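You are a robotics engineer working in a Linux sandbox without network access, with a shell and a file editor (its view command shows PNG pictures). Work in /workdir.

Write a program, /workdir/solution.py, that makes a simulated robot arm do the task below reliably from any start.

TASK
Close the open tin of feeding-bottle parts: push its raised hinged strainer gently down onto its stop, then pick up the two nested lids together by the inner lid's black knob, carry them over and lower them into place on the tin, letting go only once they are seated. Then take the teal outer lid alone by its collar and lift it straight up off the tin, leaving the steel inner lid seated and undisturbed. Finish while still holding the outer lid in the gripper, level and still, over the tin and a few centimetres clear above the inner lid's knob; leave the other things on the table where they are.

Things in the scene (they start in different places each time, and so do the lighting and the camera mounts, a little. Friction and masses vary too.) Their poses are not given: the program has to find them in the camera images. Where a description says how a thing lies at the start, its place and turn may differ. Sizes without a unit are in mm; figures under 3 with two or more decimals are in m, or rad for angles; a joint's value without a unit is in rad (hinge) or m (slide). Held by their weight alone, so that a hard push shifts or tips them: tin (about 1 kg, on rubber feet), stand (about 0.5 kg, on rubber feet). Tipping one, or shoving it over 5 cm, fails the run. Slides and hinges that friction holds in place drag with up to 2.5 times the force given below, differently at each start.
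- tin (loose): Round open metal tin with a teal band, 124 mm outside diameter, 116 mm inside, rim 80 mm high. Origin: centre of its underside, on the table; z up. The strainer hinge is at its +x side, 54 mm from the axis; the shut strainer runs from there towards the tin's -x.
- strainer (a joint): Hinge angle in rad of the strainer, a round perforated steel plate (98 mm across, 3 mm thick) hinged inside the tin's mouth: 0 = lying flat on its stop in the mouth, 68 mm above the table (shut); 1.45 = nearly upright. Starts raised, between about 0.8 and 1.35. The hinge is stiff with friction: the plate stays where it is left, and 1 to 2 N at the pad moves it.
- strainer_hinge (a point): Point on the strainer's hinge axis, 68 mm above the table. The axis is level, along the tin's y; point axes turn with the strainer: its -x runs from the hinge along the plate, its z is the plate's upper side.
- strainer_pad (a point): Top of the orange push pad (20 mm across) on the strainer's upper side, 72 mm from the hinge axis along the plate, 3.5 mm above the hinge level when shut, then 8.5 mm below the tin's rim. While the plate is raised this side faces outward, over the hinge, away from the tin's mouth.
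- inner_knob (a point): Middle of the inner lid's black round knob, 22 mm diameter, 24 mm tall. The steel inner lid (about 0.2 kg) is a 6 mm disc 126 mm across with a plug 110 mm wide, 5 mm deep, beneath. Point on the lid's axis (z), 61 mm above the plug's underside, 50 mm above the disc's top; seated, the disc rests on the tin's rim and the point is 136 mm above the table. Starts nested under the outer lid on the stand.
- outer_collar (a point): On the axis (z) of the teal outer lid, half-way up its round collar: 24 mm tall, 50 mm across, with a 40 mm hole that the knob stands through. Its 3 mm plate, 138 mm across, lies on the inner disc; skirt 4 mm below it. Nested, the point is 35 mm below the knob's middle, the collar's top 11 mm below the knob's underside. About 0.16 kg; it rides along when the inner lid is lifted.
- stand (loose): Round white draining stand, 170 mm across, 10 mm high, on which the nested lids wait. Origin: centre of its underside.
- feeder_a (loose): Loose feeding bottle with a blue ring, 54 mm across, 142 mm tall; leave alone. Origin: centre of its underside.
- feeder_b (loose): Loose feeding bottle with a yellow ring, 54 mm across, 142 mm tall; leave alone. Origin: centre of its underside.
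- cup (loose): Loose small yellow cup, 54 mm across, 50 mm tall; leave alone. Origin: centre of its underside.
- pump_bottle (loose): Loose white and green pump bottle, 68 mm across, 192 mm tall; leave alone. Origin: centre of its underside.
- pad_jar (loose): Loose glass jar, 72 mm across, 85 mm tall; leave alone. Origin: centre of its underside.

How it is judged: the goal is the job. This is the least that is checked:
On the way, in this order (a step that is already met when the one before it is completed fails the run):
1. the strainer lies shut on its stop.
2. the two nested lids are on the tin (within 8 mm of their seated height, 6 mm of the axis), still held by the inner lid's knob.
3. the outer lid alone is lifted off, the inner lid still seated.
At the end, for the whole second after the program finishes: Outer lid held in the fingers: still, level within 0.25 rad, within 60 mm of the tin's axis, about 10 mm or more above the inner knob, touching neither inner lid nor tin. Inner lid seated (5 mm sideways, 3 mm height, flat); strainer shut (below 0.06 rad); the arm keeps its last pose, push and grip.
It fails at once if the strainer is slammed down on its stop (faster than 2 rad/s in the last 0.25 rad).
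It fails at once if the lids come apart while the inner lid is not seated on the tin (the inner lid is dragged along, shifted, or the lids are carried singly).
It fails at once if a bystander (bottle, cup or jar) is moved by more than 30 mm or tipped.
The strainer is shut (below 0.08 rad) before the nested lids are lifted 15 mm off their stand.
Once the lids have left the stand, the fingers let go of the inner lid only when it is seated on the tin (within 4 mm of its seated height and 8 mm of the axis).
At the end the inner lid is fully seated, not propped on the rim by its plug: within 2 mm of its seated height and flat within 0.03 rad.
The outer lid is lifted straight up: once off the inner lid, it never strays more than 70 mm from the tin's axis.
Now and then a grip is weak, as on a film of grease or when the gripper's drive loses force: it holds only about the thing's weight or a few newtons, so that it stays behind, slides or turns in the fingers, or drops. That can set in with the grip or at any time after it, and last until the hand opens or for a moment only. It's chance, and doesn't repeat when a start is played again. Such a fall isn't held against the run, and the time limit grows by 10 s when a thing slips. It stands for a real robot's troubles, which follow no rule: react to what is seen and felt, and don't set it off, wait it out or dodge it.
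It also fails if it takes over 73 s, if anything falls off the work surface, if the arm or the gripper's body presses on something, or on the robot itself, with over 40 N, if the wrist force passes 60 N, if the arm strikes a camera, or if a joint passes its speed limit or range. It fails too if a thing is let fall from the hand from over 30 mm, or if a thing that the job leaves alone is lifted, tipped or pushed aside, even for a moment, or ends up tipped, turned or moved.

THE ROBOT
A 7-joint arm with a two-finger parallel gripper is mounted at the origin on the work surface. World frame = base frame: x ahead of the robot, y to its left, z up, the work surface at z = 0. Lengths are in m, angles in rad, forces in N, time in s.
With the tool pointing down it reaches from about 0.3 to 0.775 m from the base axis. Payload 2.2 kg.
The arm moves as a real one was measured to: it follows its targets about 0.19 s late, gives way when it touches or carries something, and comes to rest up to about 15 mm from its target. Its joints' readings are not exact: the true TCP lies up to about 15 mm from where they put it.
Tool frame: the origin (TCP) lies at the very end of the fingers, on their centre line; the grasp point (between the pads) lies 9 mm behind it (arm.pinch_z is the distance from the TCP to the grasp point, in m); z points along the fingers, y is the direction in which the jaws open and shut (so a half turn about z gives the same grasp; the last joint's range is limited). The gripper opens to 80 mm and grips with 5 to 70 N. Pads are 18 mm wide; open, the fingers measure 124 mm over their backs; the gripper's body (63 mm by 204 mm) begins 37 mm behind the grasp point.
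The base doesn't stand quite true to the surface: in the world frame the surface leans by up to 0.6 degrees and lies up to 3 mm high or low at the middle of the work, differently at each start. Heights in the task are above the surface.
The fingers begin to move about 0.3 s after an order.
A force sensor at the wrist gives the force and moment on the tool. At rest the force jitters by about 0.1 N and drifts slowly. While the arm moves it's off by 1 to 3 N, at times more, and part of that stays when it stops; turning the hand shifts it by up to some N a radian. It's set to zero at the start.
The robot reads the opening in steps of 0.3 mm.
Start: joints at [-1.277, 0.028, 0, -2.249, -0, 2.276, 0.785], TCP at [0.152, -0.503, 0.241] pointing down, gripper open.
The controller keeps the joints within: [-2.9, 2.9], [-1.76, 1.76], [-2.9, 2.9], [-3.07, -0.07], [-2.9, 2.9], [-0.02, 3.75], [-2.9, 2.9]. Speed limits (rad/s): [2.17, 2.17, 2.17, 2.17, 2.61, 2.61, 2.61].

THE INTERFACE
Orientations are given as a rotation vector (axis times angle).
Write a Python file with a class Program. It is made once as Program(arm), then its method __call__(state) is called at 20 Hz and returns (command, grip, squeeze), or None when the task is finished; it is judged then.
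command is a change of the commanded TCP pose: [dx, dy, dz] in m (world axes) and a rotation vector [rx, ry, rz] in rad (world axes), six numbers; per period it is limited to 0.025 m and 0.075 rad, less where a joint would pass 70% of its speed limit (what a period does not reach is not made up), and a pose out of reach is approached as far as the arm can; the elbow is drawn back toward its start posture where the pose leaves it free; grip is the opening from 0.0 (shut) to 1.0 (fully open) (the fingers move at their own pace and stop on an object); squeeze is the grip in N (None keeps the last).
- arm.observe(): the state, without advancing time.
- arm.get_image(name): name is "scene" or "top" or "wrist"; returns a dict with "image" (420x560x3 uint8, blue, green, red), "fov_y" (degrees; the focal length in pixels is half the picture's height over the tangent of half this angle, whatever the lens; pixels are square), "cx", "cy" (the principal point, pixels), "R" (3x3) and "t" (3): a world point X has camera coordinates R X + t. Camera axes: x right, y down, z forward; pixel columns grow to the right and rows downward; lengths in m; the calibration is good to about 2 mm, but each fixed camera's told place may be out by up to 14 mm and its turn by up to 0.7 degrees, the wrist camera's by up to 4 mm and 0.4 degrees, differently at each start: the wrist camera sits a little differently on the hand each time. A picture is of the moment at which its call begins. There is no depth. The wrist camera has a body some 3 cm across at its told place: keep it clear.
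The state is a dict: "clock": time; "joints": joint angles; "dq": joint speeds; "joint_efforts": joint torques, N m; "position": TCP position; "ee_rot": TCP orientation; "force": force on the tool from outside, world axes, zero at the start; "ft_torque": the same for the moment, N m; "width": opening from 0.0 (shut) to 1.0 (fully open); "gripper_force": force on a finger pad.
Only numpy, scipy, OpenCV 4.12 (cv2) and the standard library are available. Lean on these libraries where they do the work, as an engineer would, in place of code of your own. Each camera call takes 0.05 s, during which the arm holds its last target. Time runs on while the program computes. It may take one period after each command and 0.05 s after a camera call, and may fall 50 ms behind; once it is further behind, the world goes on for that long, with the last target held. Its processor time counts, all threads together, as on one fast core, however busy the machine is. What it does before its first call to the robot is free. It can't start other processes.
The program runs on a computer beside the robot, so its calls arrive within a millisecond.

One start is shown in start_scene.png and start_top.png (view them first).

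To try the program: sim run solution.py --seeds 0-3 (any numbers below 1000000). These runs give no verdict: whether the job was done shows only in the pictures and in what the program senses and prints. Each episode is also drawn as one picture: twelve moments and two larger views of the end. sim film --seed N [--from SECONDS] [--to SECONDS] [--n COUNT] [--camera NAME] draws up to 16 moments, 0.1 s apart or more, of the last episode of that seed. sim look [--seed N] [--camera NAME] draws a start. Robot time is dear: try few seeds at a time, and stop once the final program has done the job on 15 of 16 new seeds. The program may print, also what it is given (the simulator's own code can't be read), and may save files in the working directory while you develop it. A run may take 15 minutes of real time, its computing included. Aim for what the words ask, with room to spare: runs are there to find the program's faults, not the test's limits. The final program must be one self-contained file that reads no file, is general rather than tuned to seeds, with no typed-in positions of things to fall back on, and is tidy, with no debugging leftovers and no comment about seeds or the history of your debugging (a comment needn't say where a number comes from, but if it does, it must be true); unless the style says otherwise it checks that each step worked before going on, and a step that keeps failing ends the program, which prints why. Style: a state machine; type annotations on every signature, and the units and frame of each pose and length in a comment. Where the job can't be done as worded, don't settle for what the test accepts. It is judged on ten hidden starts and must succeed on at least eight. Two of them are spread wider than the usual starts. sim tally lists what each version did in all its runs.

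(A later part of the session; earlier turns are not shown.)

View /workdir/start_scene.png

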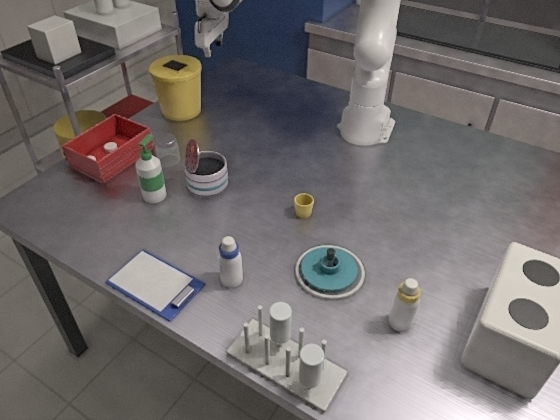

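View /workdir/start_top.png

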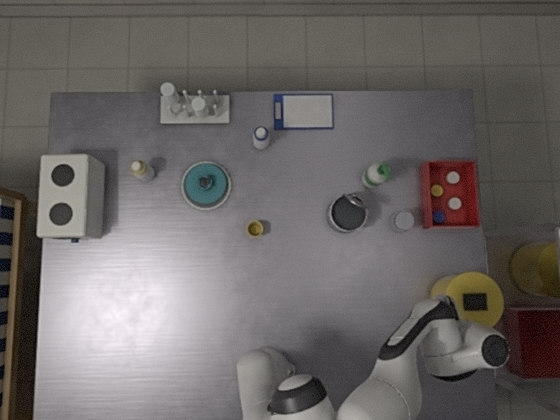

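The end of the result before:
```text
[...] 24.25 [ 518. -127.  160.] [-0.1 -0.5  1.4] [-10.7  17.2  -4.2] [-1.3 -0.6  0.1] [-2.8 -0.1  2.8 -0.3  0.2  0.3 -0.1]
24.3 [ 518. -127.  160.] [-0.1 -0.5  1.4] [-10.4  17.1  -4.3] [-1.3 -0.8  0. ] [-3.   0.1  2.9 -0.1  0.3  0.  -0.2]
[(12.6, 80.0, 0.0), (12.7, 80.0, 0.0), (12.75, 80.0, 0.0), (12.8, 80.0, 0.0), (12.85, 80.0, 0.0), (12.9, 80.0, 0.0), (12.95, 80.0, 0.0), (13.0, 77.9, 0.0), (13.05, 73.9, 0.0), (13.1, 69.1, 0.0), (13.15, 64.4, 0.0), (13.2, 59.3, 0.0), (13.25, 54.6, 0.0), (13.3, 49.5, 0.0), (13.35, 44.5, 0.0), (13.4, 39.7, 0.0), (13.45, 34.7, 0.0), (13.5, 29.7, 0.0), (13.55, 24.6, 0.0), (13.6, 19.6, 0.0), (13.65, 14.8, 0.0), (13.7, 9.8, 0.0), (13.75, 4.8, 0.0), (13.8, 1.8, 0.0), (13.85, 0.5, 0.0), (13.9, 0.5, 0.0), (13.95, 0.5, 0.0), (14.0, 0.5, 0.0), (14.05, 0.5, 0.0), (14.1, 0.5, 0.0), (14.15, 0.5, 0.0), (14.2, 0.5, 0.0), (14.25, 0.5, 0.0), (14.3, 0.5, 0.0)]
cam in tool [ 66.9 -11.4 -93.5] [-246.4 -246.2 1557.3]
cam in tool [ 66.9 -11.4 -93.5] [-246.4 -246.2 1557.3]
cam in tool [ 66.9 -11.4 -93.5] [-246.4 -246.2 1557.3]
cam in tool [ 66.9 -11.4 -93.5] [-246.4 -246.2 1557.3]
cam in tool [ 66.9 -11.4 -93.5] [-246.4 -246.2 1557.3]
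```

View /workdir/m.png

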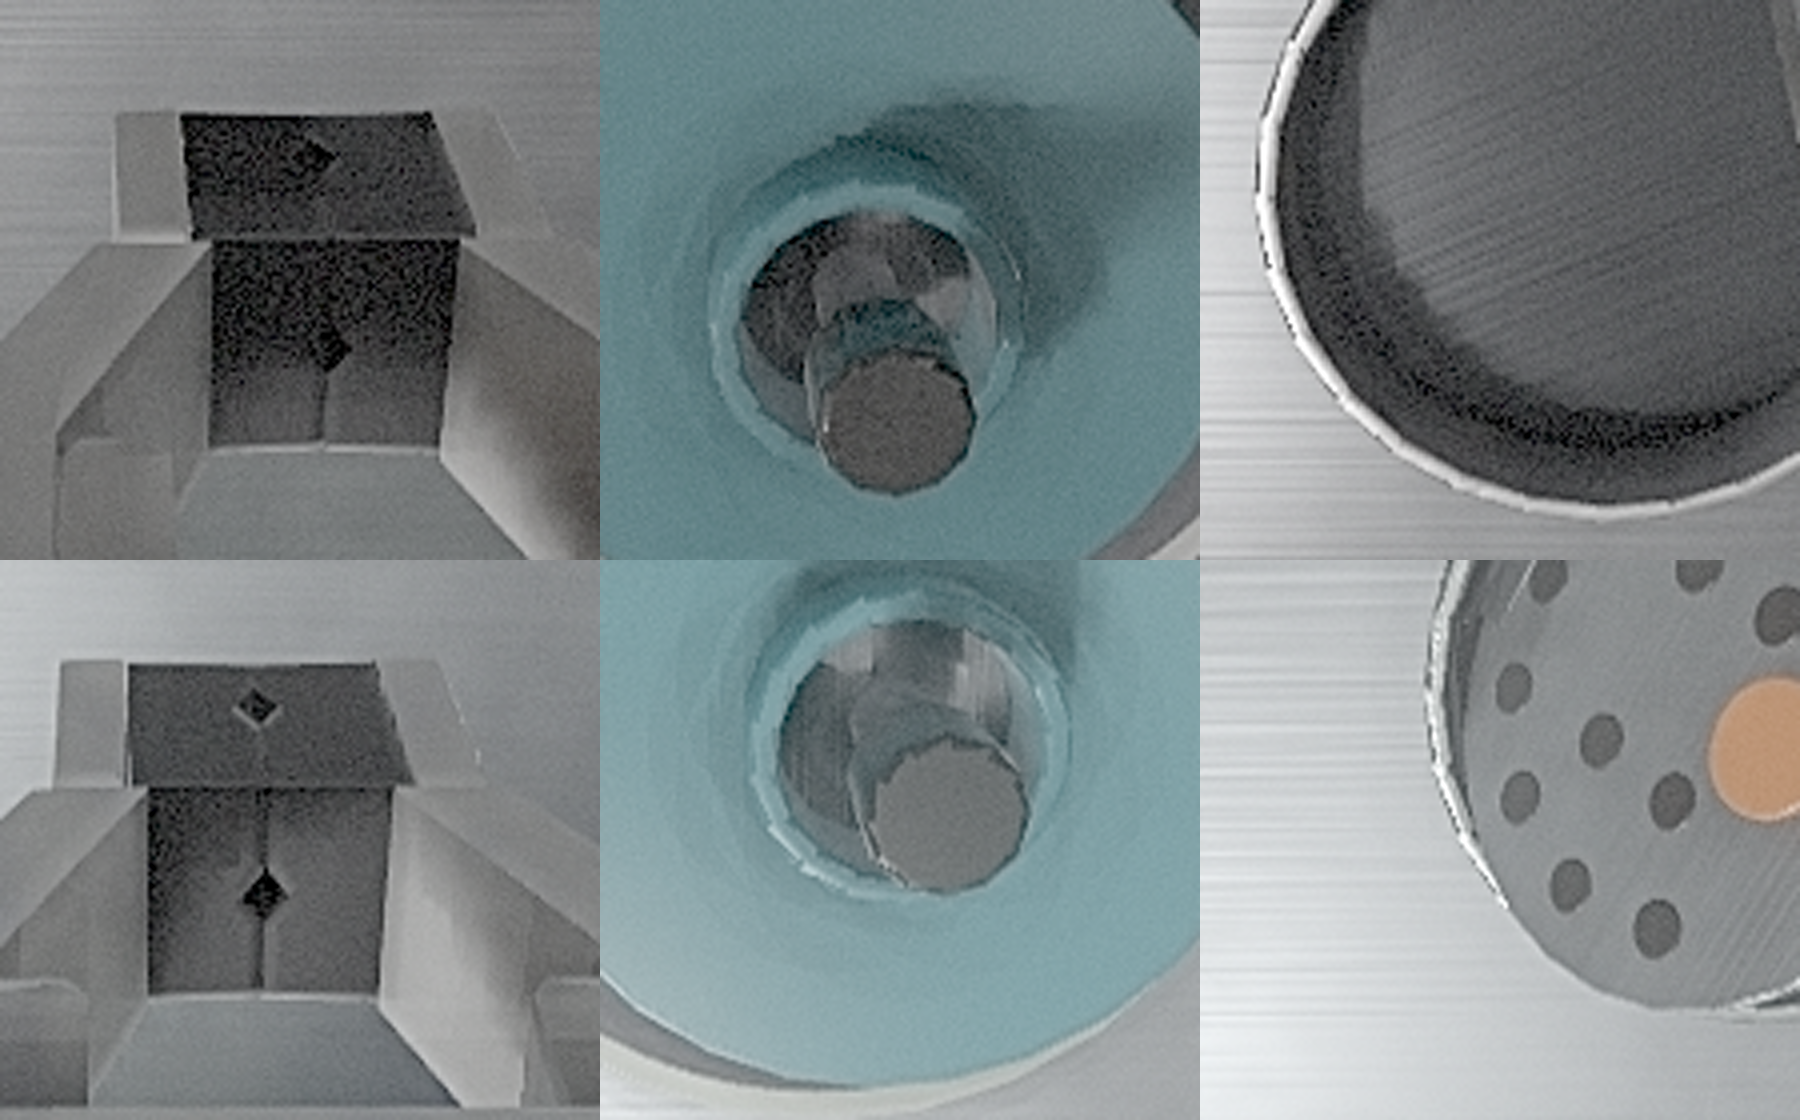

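```bash
cd /workdir; cat > dev/dist.py <<'E'
import cv2,numpy as np,pickle,glob
from scipy.optimize import least_squares
for f in sorted(glob.glob('data/e_*.pkl')):
    log,pics=pickle.load(open(f,'rb'))
    D=[]
    for c,st in pics[2:]:
        g=cv2.cvtColor(c['image'],cv2.COLOR_BGR2GRAY).astype(np.float32)
        g=cv2.GaussianBlur(g,(0,0),1.0)-cv2.GaussianBlur(g,(0,0),2.5)
        gx=cv2.Scharr(g,-1,1,0);gy=cv2.Scharr(g,-1,0,1)
        B=lambda a:cv2.GaussianBlur(a,(0,0),7)[10:-10:10,10:-10:10]
        a,b,d=B(gx*gx),B(gx*gy),B(gy*gy)
        coh=np.hypot(a-d,2*b)/(a+d);ang=.5*np.arctan2(2*b,a-d)
        v,u=np.mgrid[10:410:10,10:550:10];m=coh>.85
        D.append((c,np.c_[u[m],v[m]],ang[m]))
    F=210/np.tan(np.radians(c['fov_y'])/2)
    def res(x,k2=False):
        out=[]
        for i,(c,uv,ang) in enumerate(D):
            p=(uv-[c['cx'],c['cy']])/F;t=np.c_[-np.sin(ang),np.cos(ang)]
            def und(p):
                q=p.copy()
                for _ in range(12):
                    r2=(q**2).sum(1,keepdims=True);q=p/(1+x[0]*r2+x[1]*r2*r2*k2)
                return np.c_[q,np.ones(len(q))]
            n=np.cross(und(p),und(p+1e-3*t));n/=np.linalg.norm(n,axis=1,keepdims=True)
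            out.append(n@c['R']@np.array([x[2+2*i],1,x[3+2*i]]))
        return np.concatenate(out)
    for k2 in (False,True):
        r=least_squares(res,np.zeros(2+2*len(D)),loss='cauchy',f_scale=.01,args=(k2,))
        print(f,len(r.fun),r.x[:2],np.median(abs(r.fun)),r.cost);print(np.round(r.x[2:].reshape(-1,2).T,4))
E
python3 dev/dist.py
```

```text
data/e_0.515_0.272.pkl 9942 [-8.12176065e-05  4.65131569e-02] 0.006582911199564093 0.9767610464477865
[[-0.0076 -0.0008 -0.0065 -0.0133 -0.004  -0.0085 -0.0065 -0.0075 -0.0068
  -0.0091]
 [-0.013  -0.0041 -0.0024 -0.0066 -0.013  -0.0006  0.0009 -0.0067 -0.0114
  -0.0054]]
data/e_0.515_0.272.pkl 9942 [ 0.00106972 -0.00100229] 0.006574288707789705 0.9767386043639265
[[-0.0076 -0.0008 -0.0066 -0.0133 -0.004  -0.0085 -0.0066 -0.0075 -0.0068
  -0.0091]
 [-0.0132 -0.0042 -0.0024 -0.0066 -0.013  -0.0006  0.0008 -0.0067 -0.0113
  -0.0053]]
data/e_0.563_-0.190.pkl 7679 [1.4794976e-03 2.1171990e+00] 0.011044837305569485 1.1421895669505382
[[-0.0117 -0.001  -0.0067 -0.0143 -0.0057 -0.0103 -0.0085 -0.0084 -0.0091
  -0.0096]
 [-0.0317 -0.033  -0.02   -0.0294 -0.0278 -0.0227 -0.0166 -0.0303 -0.019
  -0.0187]]
data/e_0.563_-0.190.pkl 7679 [ 0.0059857  -0.00396333] 0.011035483864147187 1.1420809668368728
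[[-0.0118 -0.0012 -0.0069 -0.0146 -0.0056 -0.0105 -0.0084 -0.0085 -0.0091
  -0.0098]
 [-0.0322 -0.0336 -0.0204 -0.0306 -0.0276 -0.0234 -0.0166 -0.0305 -0.0192
  -0.0192]]
```

```bash
cd /workdir; cat > dev/p1.py <<'E'
import cv2,numpy as np,pickle,glob,time
from scipy.optimize import least_squares
from scipy.spatial.transform import Rotation as Rot
np.set_printoptions(precision=1,suppress=True,linewidth=200)
F=lambda c:210/np.tan(np.radians(c['fov_y'])/2)
def proj(c,X):
    P=X@c['R'].T+c['t'];return P[...,:2]/P[...,2:]*F(c)+[c['cx'],c['cy']]
def back(c,uv,z):
    d=np.c_[(uv-[c['cx'],c['cy']])/F(c),np.ones(len(uv))]@c['R'];o=-c['R'].T@c['t']
    return o+d*((z-o[2])/d[:,2])[:,None]
def samp(im,uv): return cv2.remap(im,uv.astype(np.float32),None,cv2.INTER_LINEAR,borderValue=np.nan)
A=np.linspace(0,2*np.pi,120,endpoint=False);U=np.c_[np.cos(A),np.sin(A),0*A]
def fit(c,im,p,r,sign):
    for w in(.02,.008,.004,.002):
        rr=r+np.linspace(-w,w,81)
        uv=proj(c,p+U[:,None]*rr[None,:,None]);s=samp(im,uv);g=np.nan_to_num(sign*np.gradient(s,axis=1))
        g=cv2.GaussianBlur(g,(0,0),sigmaX=.0004/(w/40),sigmaY=.01)
        k=g.argmax(1);e=uv[np.arange(120),k];ok=g.max(1)>.3*np.median(g.max(1));e=e[ok]
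        R=least_squares(lambda x:np.linalg.norm(back(c,e,x[2])[:,:2]-x[:2],axis=1)-r,p,loss='cauchy',f_scale=w/6,x_scale=.01);p=R.x
    return p,np.mean(abs(R.fun)<.0007),e
if __name__=='__main__':
  for k,f in enumerate(sorted(glob.glob('data/e_*.pkl'))):
    log,pics=pickle.load(open(f,'rb'));p0=np.array([float(x) for x in f[7:-4].split('_')]+[.08]);ims=[]
    for c,st in pics[3:10]:
        L=np.log(cv2.cvtColor(c['image'],cv2.COLOR_BGR2GRAY).astype(np.float32)+30)
        p,q,e=fit(c,L,p0,.058,1);p0=p;print(p*1e3,round(q,2),back(c,proj(c,p[None]),.08)[0]*1e3,-c['R'].T@c['t']*1e3)
        im=c['image'].copy()
        for u in e:cv2.circle(im,tuple(np.int32(u.round())),1,(0,0,255),-1)
        ims.append(im)
    for c,st in pics[10:]:
        b=c['image'].astype(np.float32);L=(b[...,1]-b[...,2])/(b[...,1]+20)
        v,u=np.nonzero(cv2.GaussianBlur(L,(0,0),2)>.2);p=back(c,np.array([[np.median(u),np.median(v)]]),.024)[0]
        p,q,e=fit(c,L,p,.069,-1);print('lid',p*1e3,round(q,2))
        im=c['image'].copy()
        for u in e:cv2.circle(im,tuple(np.int32(u.round())),1,(0,0,255),-1)
        for z,r in((.024,.025),(.059,.011),(0,.011)):
          for u in proj(c,p+[0,0,z]+U[::4]*r):cv2.circle(im,tuple(np.int32(u.round())),0,(0,255,255),-1)
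        ims.append(im)
    cv2.imwrite(f'm{k}.png',np.vstack([np.hstack(ims[i:i+3]) for i in (0,3,6)]))
E
python3 dev/p1.py
```

View /workdir/m1.png

```text
[517.7 259.3  89.6] 0.92 [515.8 258.7  80. ] [582.9 281.8 421.1]
[515.6 262.7  90.3] 0.93 [512.4 261.8  80. ] [584.4 282.3 310.6]
[514.7 265.7  90.8] 0.89 [512.7 268.3  80. ] [554.2 212.3 310. ]
[518.4 262.7  91.4] 0.96 [517.7 258.8  80. ] [532.  338.2 310.1]
[515.7 264.7  92.3] 0.97 [514.9 263.6  80. ] [528.9 284.8 310.3]
[516.7 263.3  91. ] 0.85 [513.4 258.5  80. ] [582.1 359.7 314.1]
[513.6 262.8  89.3] 0.9 [510.5 265.2  80. ] [588.  204.5 310.5]
lid [ 516.8 -143.6   35.2] 0.76
lid [ 517.2 -141.8   33.6] 0.86
[ 560.5 -211.8    5. ] 0.37 [ 572.7 -205.8   80. ] [ 628.5 -177.9  423.3]
[ 560.2 -218.2   34.9] 0.43 [ 571.8 -211.9   80. ] [ 631.6 -179.2  312.7]
[ 574.9 -222.8   87.9] 0.88 [ 574.  -221.9   80. ] [ 600.1 -249.   312.4]
[ 572.4 -223.7   89.7] 0.98 [ 572.1 -228.1   80. ] [ 579.3 -123.5  314.1]
[ 572.9 -220.9   88.2] 0.94 [ 572.9 -222.4   80. ] [ 575.2 -180.7  310. ]
[ 576.1 -220.4   90.7] 0.88 [ 573.7 -226.3   80. ] [626.7 -98.  314.1]
[ 570.6 -222.9   86. ] 0.94 [ 569.1 -222.    80. ] [ 628.2 -256.8  313.7]
lid [611.7 259.   32.4] 0.91
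lid [610.5 260.7  31.7] 0.95
```

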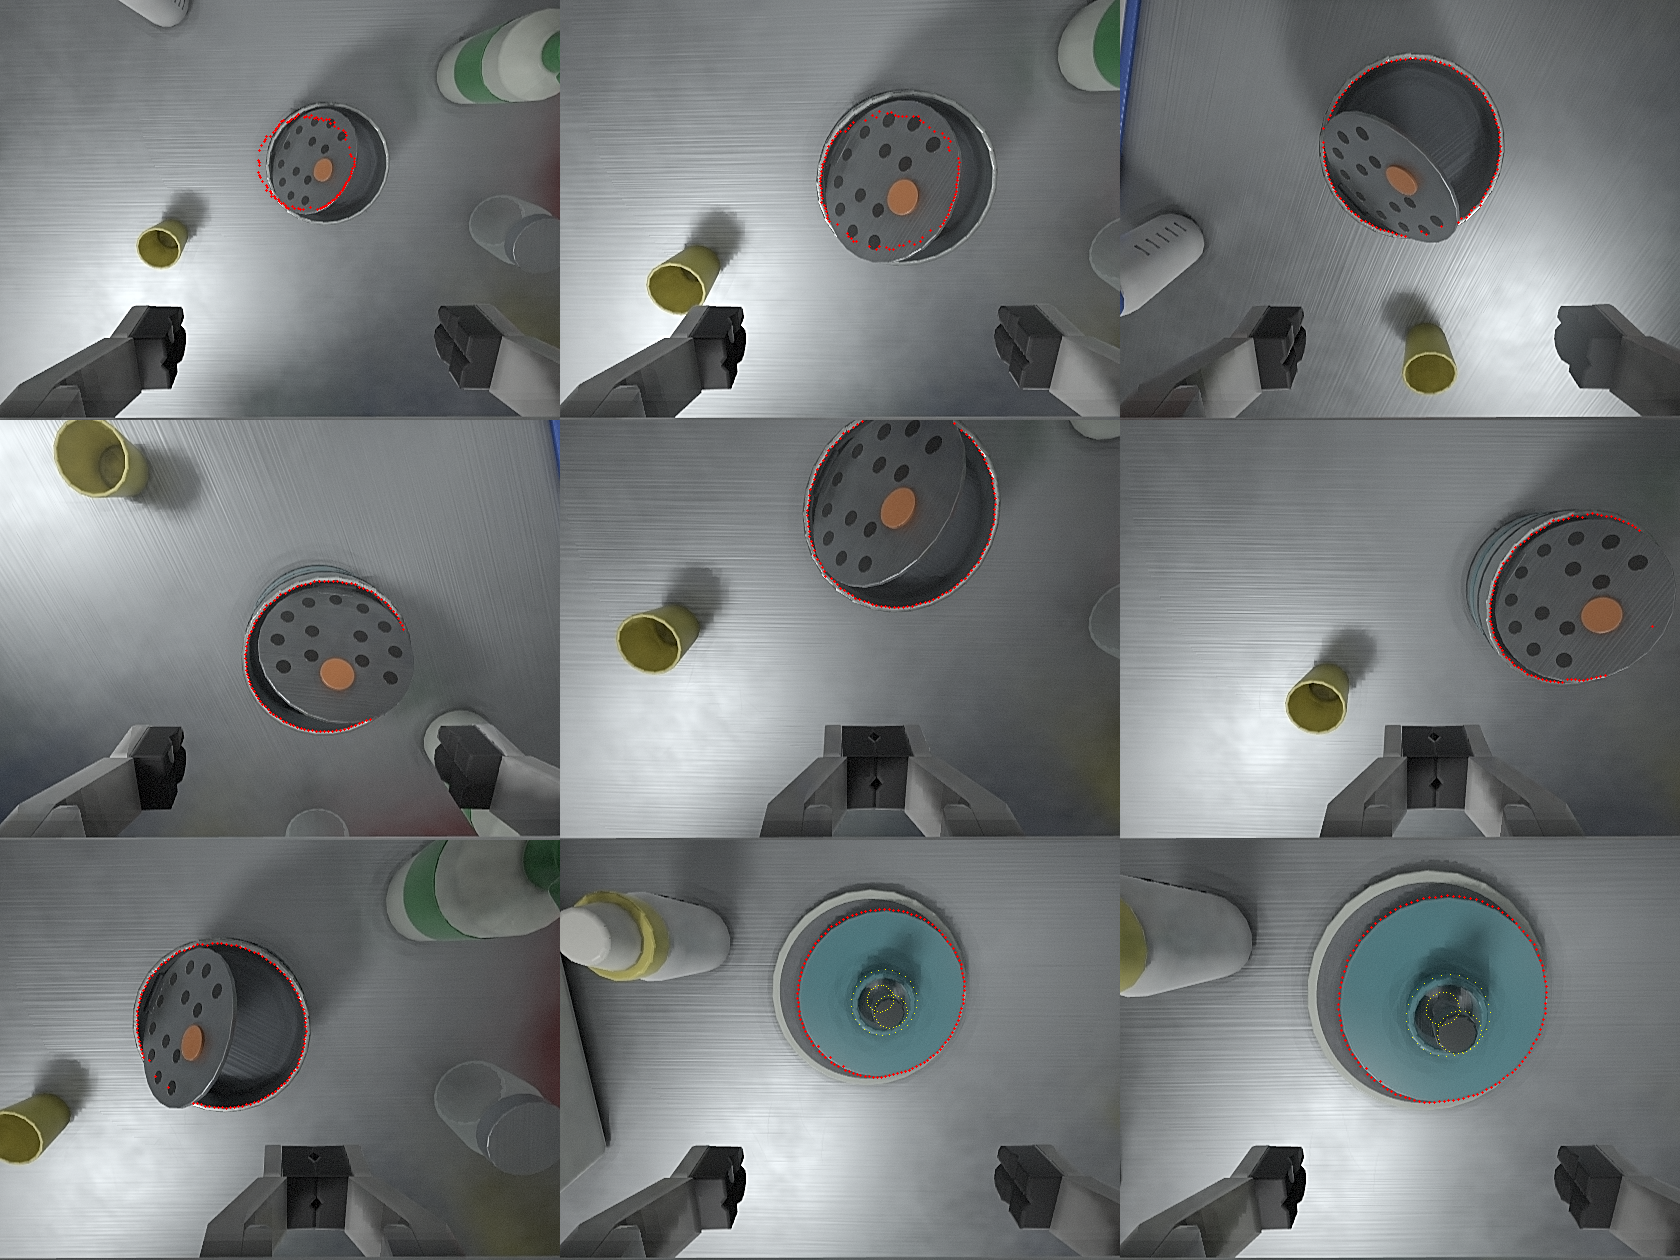

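```bash
cd /workdir; cat > dev/p2.py <<'E'
import sys;sys.path.insert(0,'dev')
from p1 import *
from scipy.optimize import minimize
def plate(p,yaw,th,P):
    R=(Rot.from_euler('z',yaw)*Rot.from_euler('y',th)).as_matrix()
    return p+[.054*np.cos(yaw),.054*np.sin(yaw),-.012]+P@R.T
outs=[]
for f,idx,init in (('data/e_0.563_-0.190.pkl',[4,6,8],(1.2,.85)),('data/e_0.515_0.272.pkl',[9],(-1.25,1.3))):
  log,pics=pickle.load(open(f,'rb'))
  for i in idx:
    c=pics[i][0];L=np.log(cv2.cvtColor(c['image'],cv2.COLOR_BGR2GRAY).astype(np.float32)+30)
    p,q,e=fit(c,L,np.array([.574,-.222,.088] if '563' in f else [.515,.263,.09]),.058,1)
    h=cv2.cvtColor(c['image'],cv2.COLOR_BGR2HSV);m=cv2.inRange(h,(5,110,50),(20,255,255));v,u=np.nonzero(m)
    r=least_squares(lambda x:proj(c,plate(p,*x,np.array([-.072,0,.0035])))-[u.mean(),v.mean()],init);print(p*1e3,r.x*1e3,h[v,u].mean(0))
    g=np.stack(np.meshgrid(np.arange(-.11,.01,.00025),np.arange(-.06,.06,.00025),[.0015]),-1)[:,:,0]
    o=cv2.remap(c['image'],proj(c,plate(p,*r.x,g)).astype(np.float32),None,cv2.INTER_CUBIC);outs.append(o)
    G=cv2.cvtColor(o,cv2.COLOR_BGR2GRAY).astype(np.float32);D=cv2.GaussianBlur(G,(0,0),16)-cv2.GaussianBlur(G,(0,0),8)
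    v,u=np.nonzero((D==cv2.dilate(D,np.ones((31,31))))&(D>5));P=g[v,u][:,:2]*1e3;P=P[np.linalg.norm(P-[-52,0],axis=1)<44];print(P.T)
log,pics=pickle.load(open('data/e_0.563_-0.190.pkl','rb'))
av=np.mean([pics[i][0]['image'] for i in(3,4,5,6,10,11)],0);av=(255*(av/255)**.7).astype(np.uint8)
z=lambda im:cv2.resize(im,None,fx=6,fy=6,interpolation=cv2.INTER_CUBIC)
cv2.imwrite('m.png',np.vstack([np.hstack(outs),np.hstack([z(av[290:420,50:210]),z(av[290:420,400:560])])]))
E
python3 dev/p2.py
```

View /workdir/m.png

```text
[ 573.3 -222.3   89. ] [1045.6  889.5] [ 12.  134.8 150.8]
[[-49.5 -68.  -31.5 -19.5 -59.5 -41.7 -78.7 -15.7 -60.7 -43.  -21.5 -70.7 -35.  -52.7]
 [-35.7 -31.2 -30.5 -17.  -15.  -14.7  -7.5   1.   15.8  16.3  19.   31.8  32.5  36.8]]
[ 572.4 -223.7   89.7] [1167.3  905.3] [ 12.  137.9 156.5]
[[-55.  -36.7 -72.5 -22.5 -44.5 -61.7 -79.5 -15.5 -57.7 -83.  -74.7 -41.  -59.2 -18.7 -30.2 -66.7 -48. ]
 [-36.5 -33.  -31.  -20.7 -17.  -15.5  -8.7  -3.5  -0.2   3.5  11.8  13.3  14.3  14.5  29.3  31.3  34.8]]
[ 576.1 -220.5   90.7] [1121.9  886.7] [ 12.  137.3 133.3]
[[-53.  -34.5 -71.2 -20.7 -43.2 -61.  -74.2 -15.5 -42.  -60.  -19.5 -32.5 -68.7 -50.2]
 [-37.  -32.5 -31.7 -19.5 -16.  -15.7 -11.2  -1.5  14.8  15.3  16.8  30.5  31.8  36.3]]
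[513.6 262.8  89.2] [-1213.   1230.2] [ 10.3 114.5  77.7]
[[-45.5 -64.2 -28.2 -16.  -56.5 -39.7 -59.5 -14.7 -94.7 -76.  -60.  -43.2 -21.7 -71.5 -35.7 -54. ]
 [-38.7 -34.7 -32.2 -18.  -17.  -15.   -3.    2.    4.5   5.   16.3  17.5  20.5  32.8  34.   38.5]]
```

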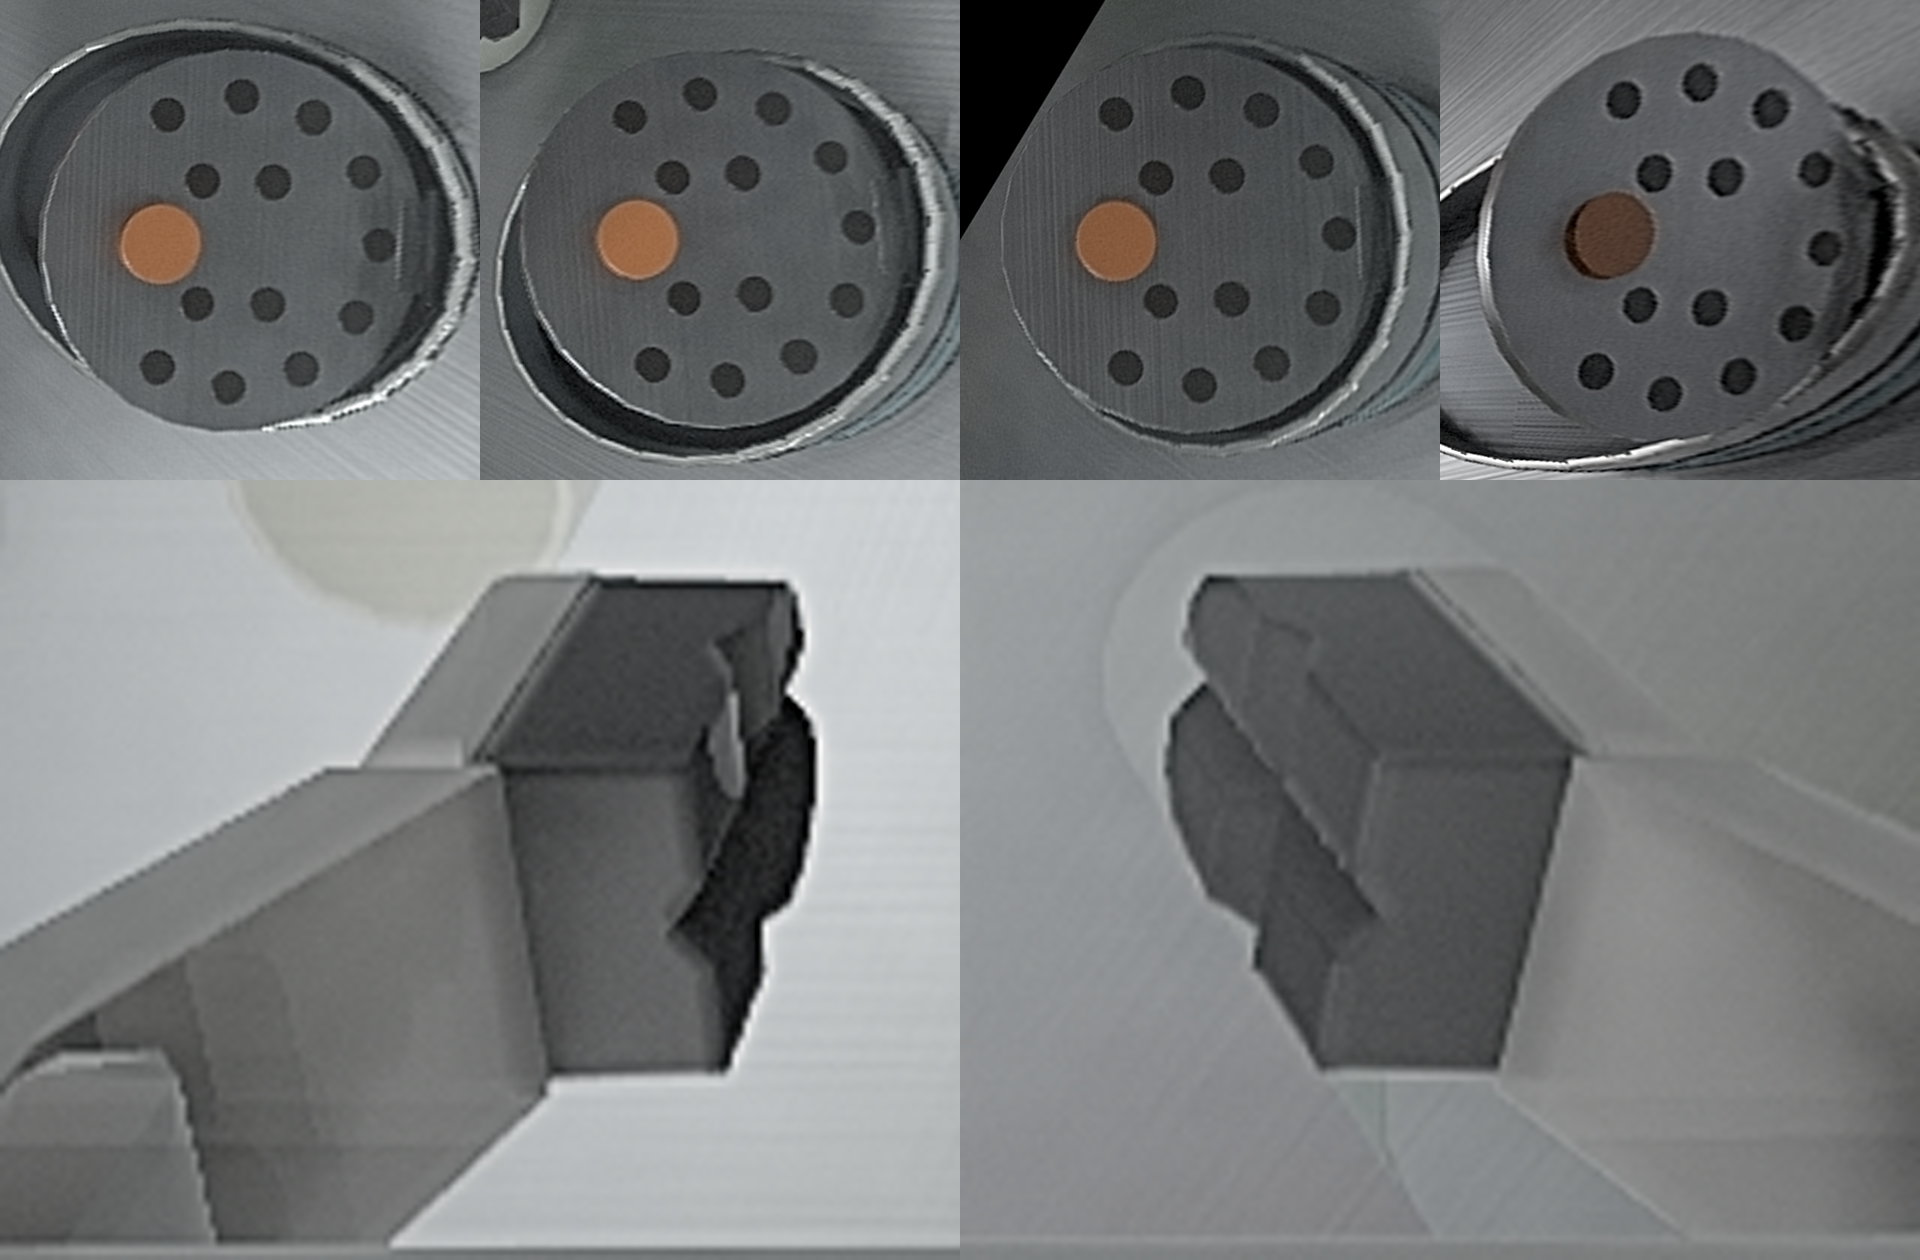

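```bash
cd /workdir; cat > dev/p3.py <<'E'
import sys;sys.path.insert(0,'dev')
from p1 import *
log,pics=pickle.load(open('data/e_0.563_-0.190.pkl','rb'));c,st=pics[4]
R=Rot.from_rotvec(st['ee_rot']).as_matrix();c=dict(c,R=c['R']@R,t=c['R']@st['position']+c['t'])
L=np.array([(595,578),(480,762),(728,1073),(550,1078),(688,765),(788,580)]);Rr=np.array([(1412,570),(1585,755),(1322,1070),(1500,1072),(1378,755),(1205,576)])
uv=np.vstack([(L-[0,480]+.5)/6-.5+[50,290],(Rr-[960,480]+.5)/6-.5+[400,290]])
def M(x):
    w,h,o,o2=x[3:7];i=.0403
    P=np.array([(w,o,0),(w,o,-h),(-w,i,-h),(-w,o2,-h),(w,i,-h),(w,i,0)])
    return np.vstack([P*[1,-1,1],P])+x[:3]
r=least_squares(lambda x:(proj(c,M(x))-uv).ravel(),[0,0,0,.009,.018,.049,.049]);print(r.x*1e3,r.fun)
# silhouette points on the finger, front plane
for nm,p in dict(tipouter=(495,578),kink=(362,765),kink2=(325,770),far=(0,948)).items():
    u=(np.array(p)-[0,480]+.5)/6-.5+[50,290];o=-c['R'].T@c['t']-r.x[:3];d=np.r_[(u-[c['cx'],c['cy']])/F(c),1]@c['R'];print(nm,(o+d*(r.x[3]-o[0])/d[0])*1e3)
E
python3 dev/p3.py
```

```text
[-1.4 -1.3 -4.1  8.7 14.5 49.8 49. ] [ 0.5 -0.7 -0.3  0.2  0.5  0.  -0.7 -0.8  0.7 -0.3 -0.8 -1.1 -0.6  0.4  0.7  1.1 -1.8  0.3 -0.7 -0.  -0.4  1.1  3.  -0.6]
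tipouter [  8.7 -54.9  -0.4]
kink [  8.7 -54.8 -14.6]
kink2 [  8.7 -56.3 -15. ]
far [  8.7 -63.9 -25.4]
```

```bash
cd /workdir; for s in $(seq 8 31); do sim look --seed $s --camera top >/dev/null; done; cat > dev/v3.py <<'E'
import cv2,numpy as np
ims=[]
for i in list(range(1,9))+list(range(11,35)):
    im=cv2.imread(f'pics/look_{i}.png')[80:290,100:460]
    h=cv2.cvtColor(cv2.GaussianBlur(im,(0,0),.8),cv2.COLOR_BGR2HSV);o=im.copy()
    for lo,hi,col in(((102,95,35),(122,255,255),(255,0,0)),((18,70,45),(36,255,255),(0,255,255)),((52,80,35),(78,255,255),(0,255,0)),((82,75,30),(100,255,255),(255,255,0))):
        o[cv2.inRange(h,lo,hi)>0]=col
    ims.append(o)
cv2.imwrite('m.png',np.vstack([np.hstack(ims[i:i+5]) for i in range(0,30,5)]))
E
python3 dev/v3.py
```

View /workdir/m.png

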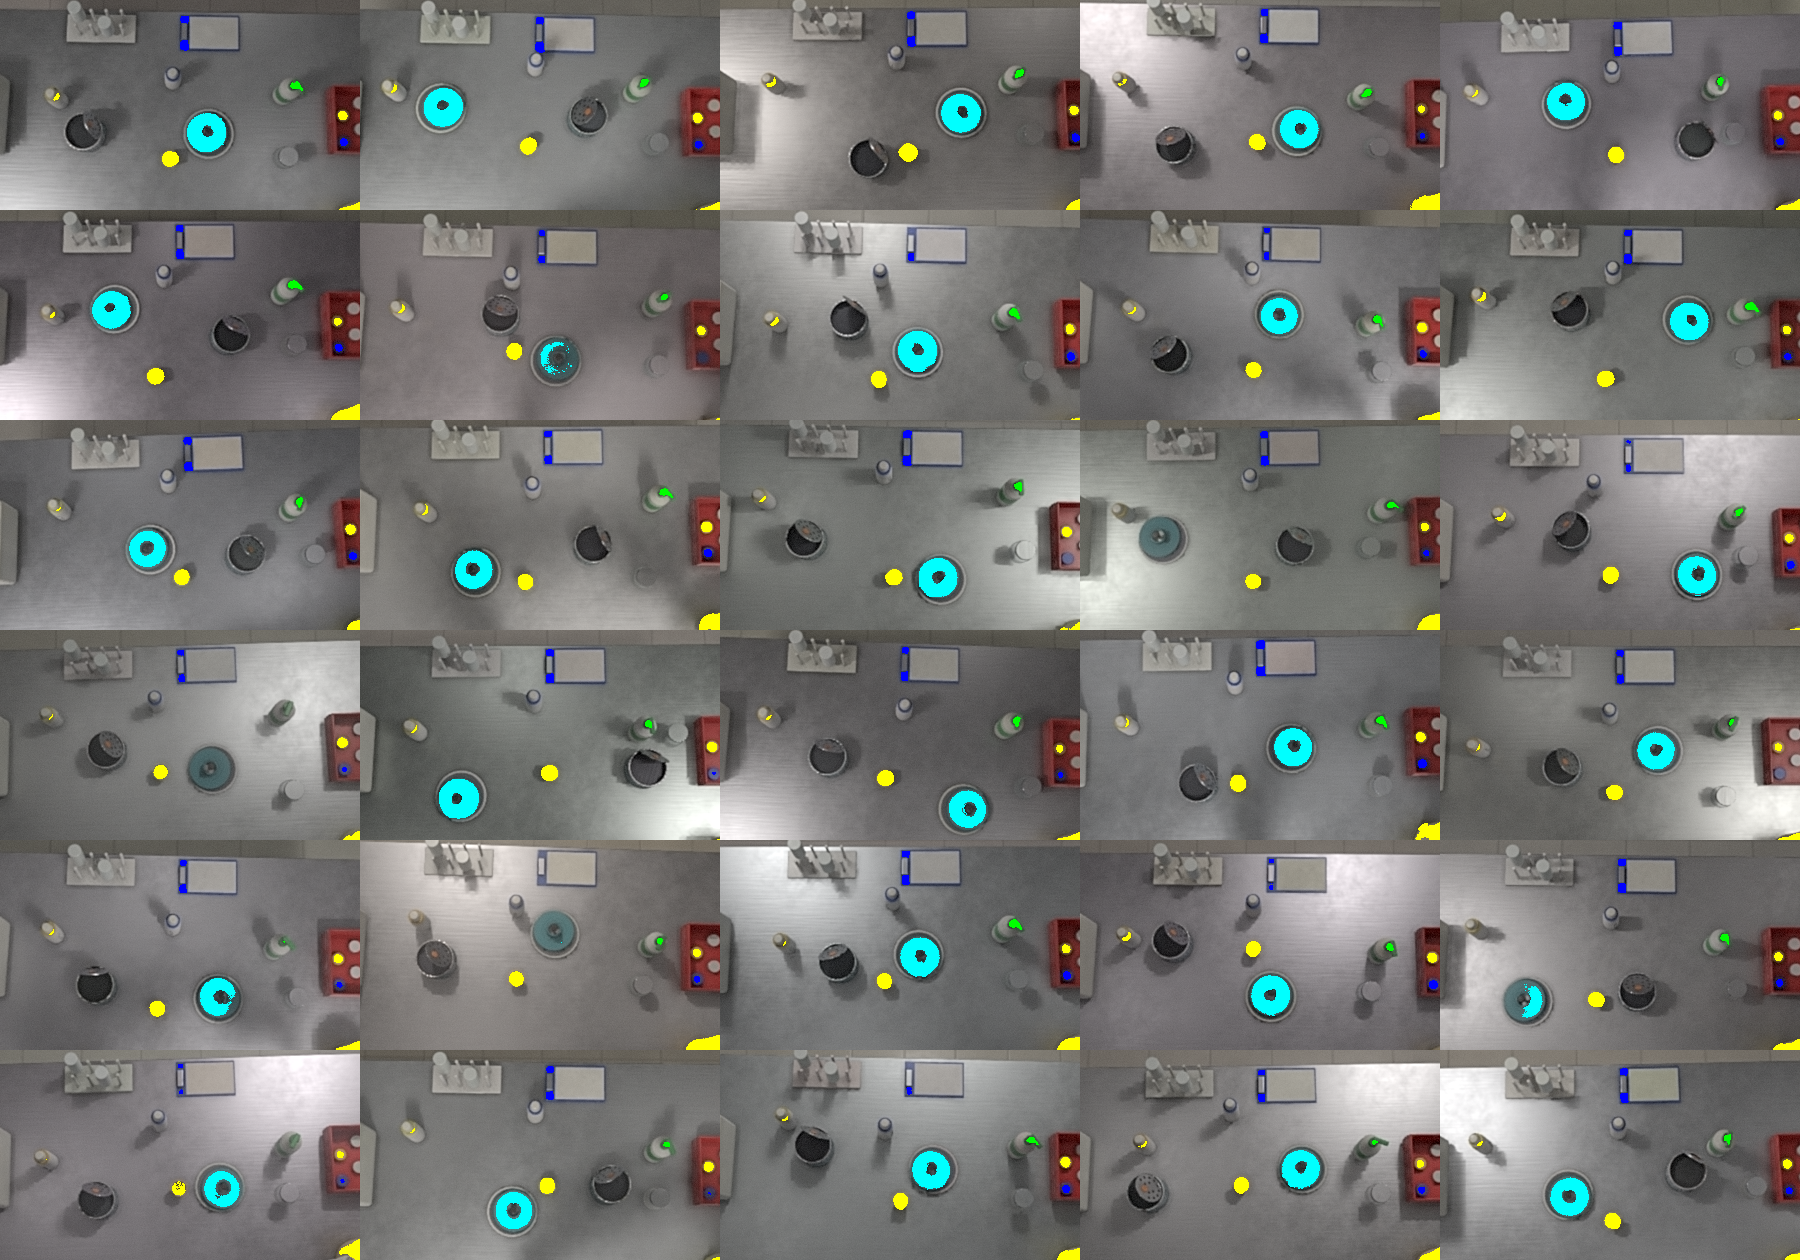

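```bash
cd /workdir; cat > dev/v3.py <<'E'
import cv2,numpy as np
ims=[]
def chroma(im):
    L=np.log(cv2.GaussianBlur(im,(0,0),.8).astype(np.float32)+12)
    a=L[...,2]-L[...,1];b=(L[...,2]+L[...,1])/2-L[...,0]
    a-=np.median(a[100:330:4,100:460:4]);b-=np.median(b[100:330:4,100:460:4])
    return np.hypot(a,b),np.degrees(np.arctan2(b,a))%360
for i in list(range(1,9))+list(range(11,35)):
    im=cv2.imread(f'pics/look_{i}.png');s,h=chroma(im);o=im.copy()
    for lo,hi,t,col in((235,290,.11,(255,0,0)),(65,105,.13,(0,255,255)),(125,180,.12,(0,255,0)),(185,230,.15,(255,255,0))):
        o[(h>lo)&(h<hi)&(s>t)]=col
    ims.append(o[80:290,100:460])
    m=(h>185)&(h<230)&(s>.15);print(i,np.median(h[m]).round(),np.median(s[m]).round(2),end='; ')
cv2.imwrite('m.png',np.vstack([np.hstack(ims[i:i+5]) for i in range(0,30,5)]))
E
python3 dev/v3.py
```

View /workdir/m.png

```text
1 211.0 0.44; 2 211.0 0.46; 3 211.0 0.47; 4 209.0 0.46; 5 207.0 0.45; 6 207.0 0.47; 7 208.0 0.36; 8 213.0 0.45; 11 208.0 0.4; 12 211.0 0.45; 13 208.0 0.37; 14 211.0 0.45; 15 214.0 0.42; 16 216.0 0.25; 17 208.0 0.41; 18 212.0 0.27; 19 214.0 0.46; 20 210.0 0.38; 21 210.0 0.4; 22 214.0 0.41; 23 209.0 0.35; 24 211.0 0.32; 25 210.0 0.43; 26 207.0 0.44; 27 211.0 0.31; 28 208.0 0.36; 29 211.0 0.39; 30 211.0 0.4; 31 211.0 0.43; 32 208.0 0.41; 33 212.0 0.41; 34 211.0 0.47;
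```

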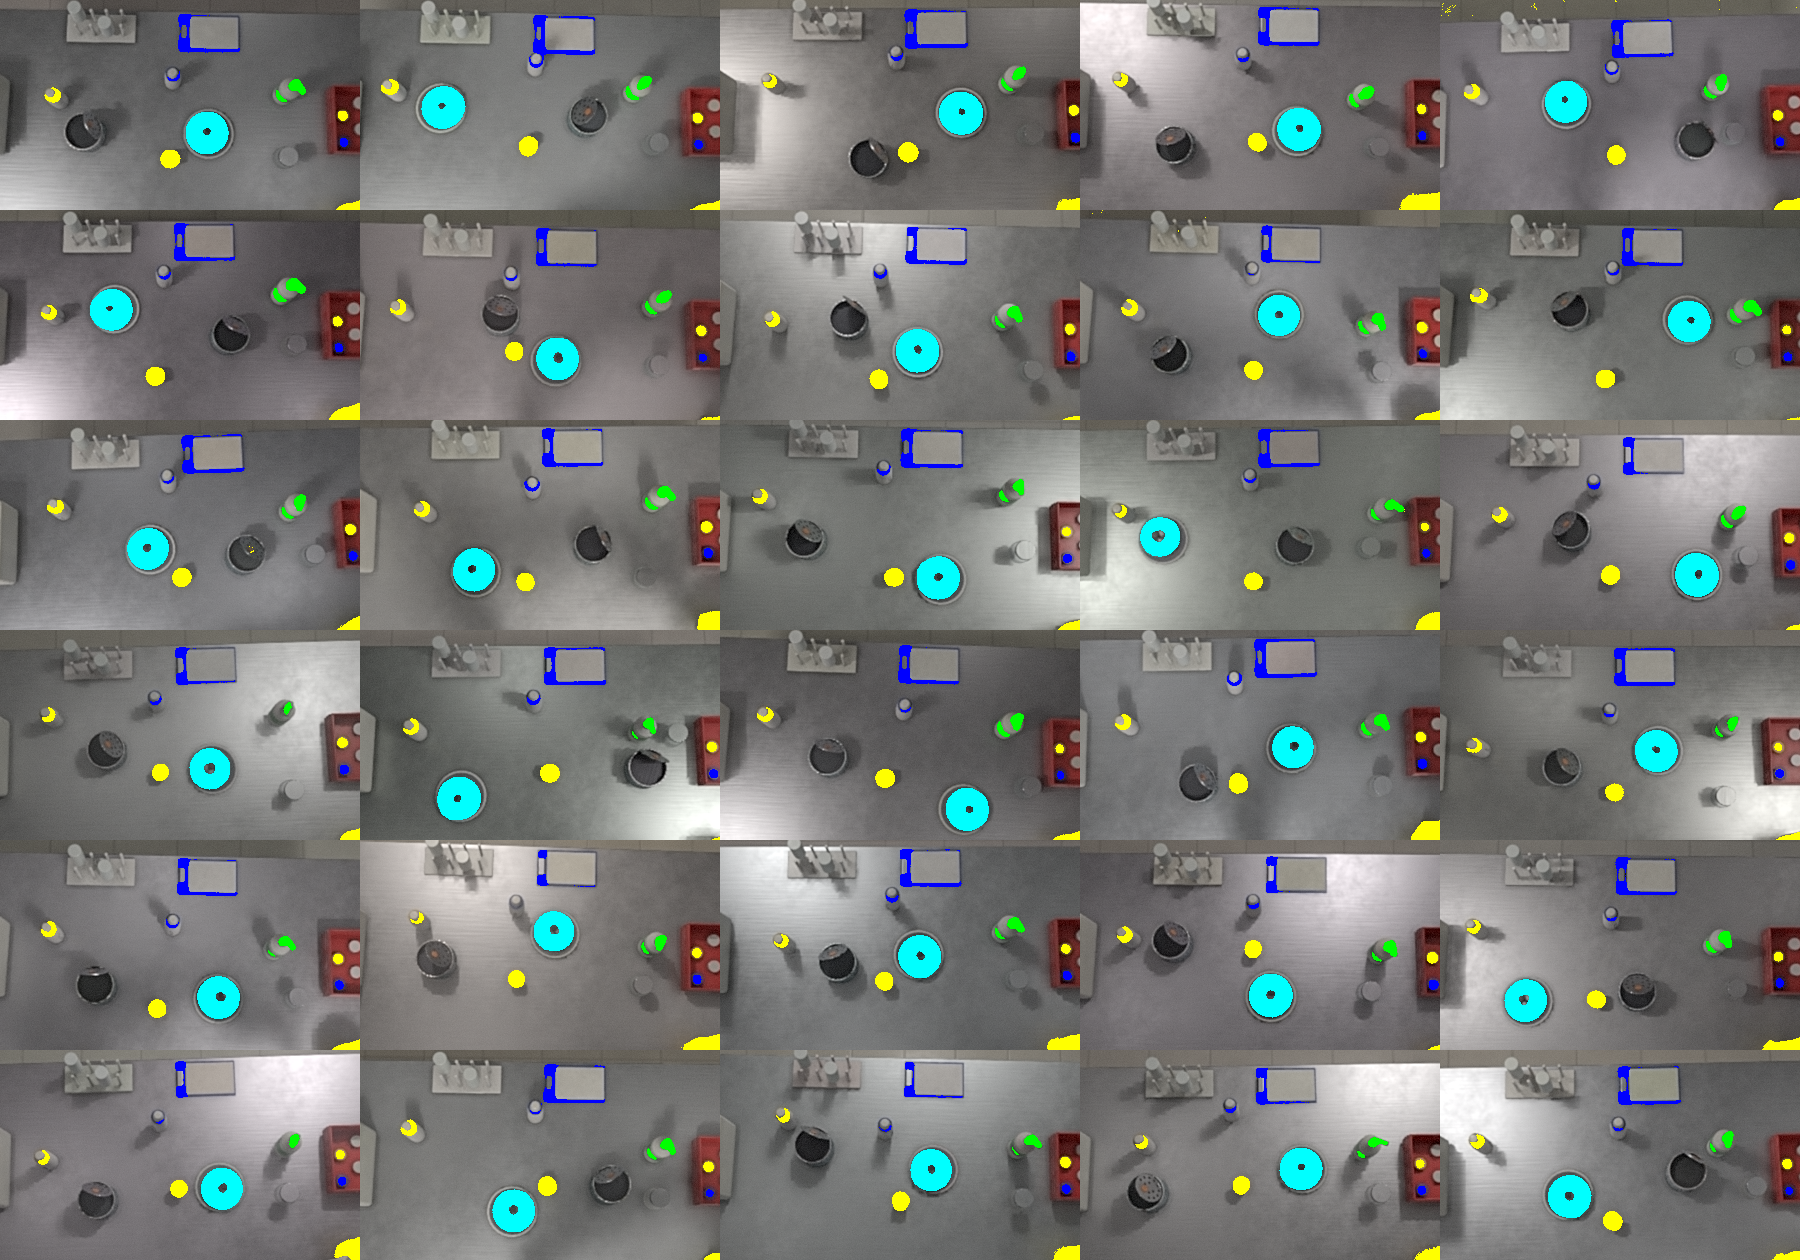

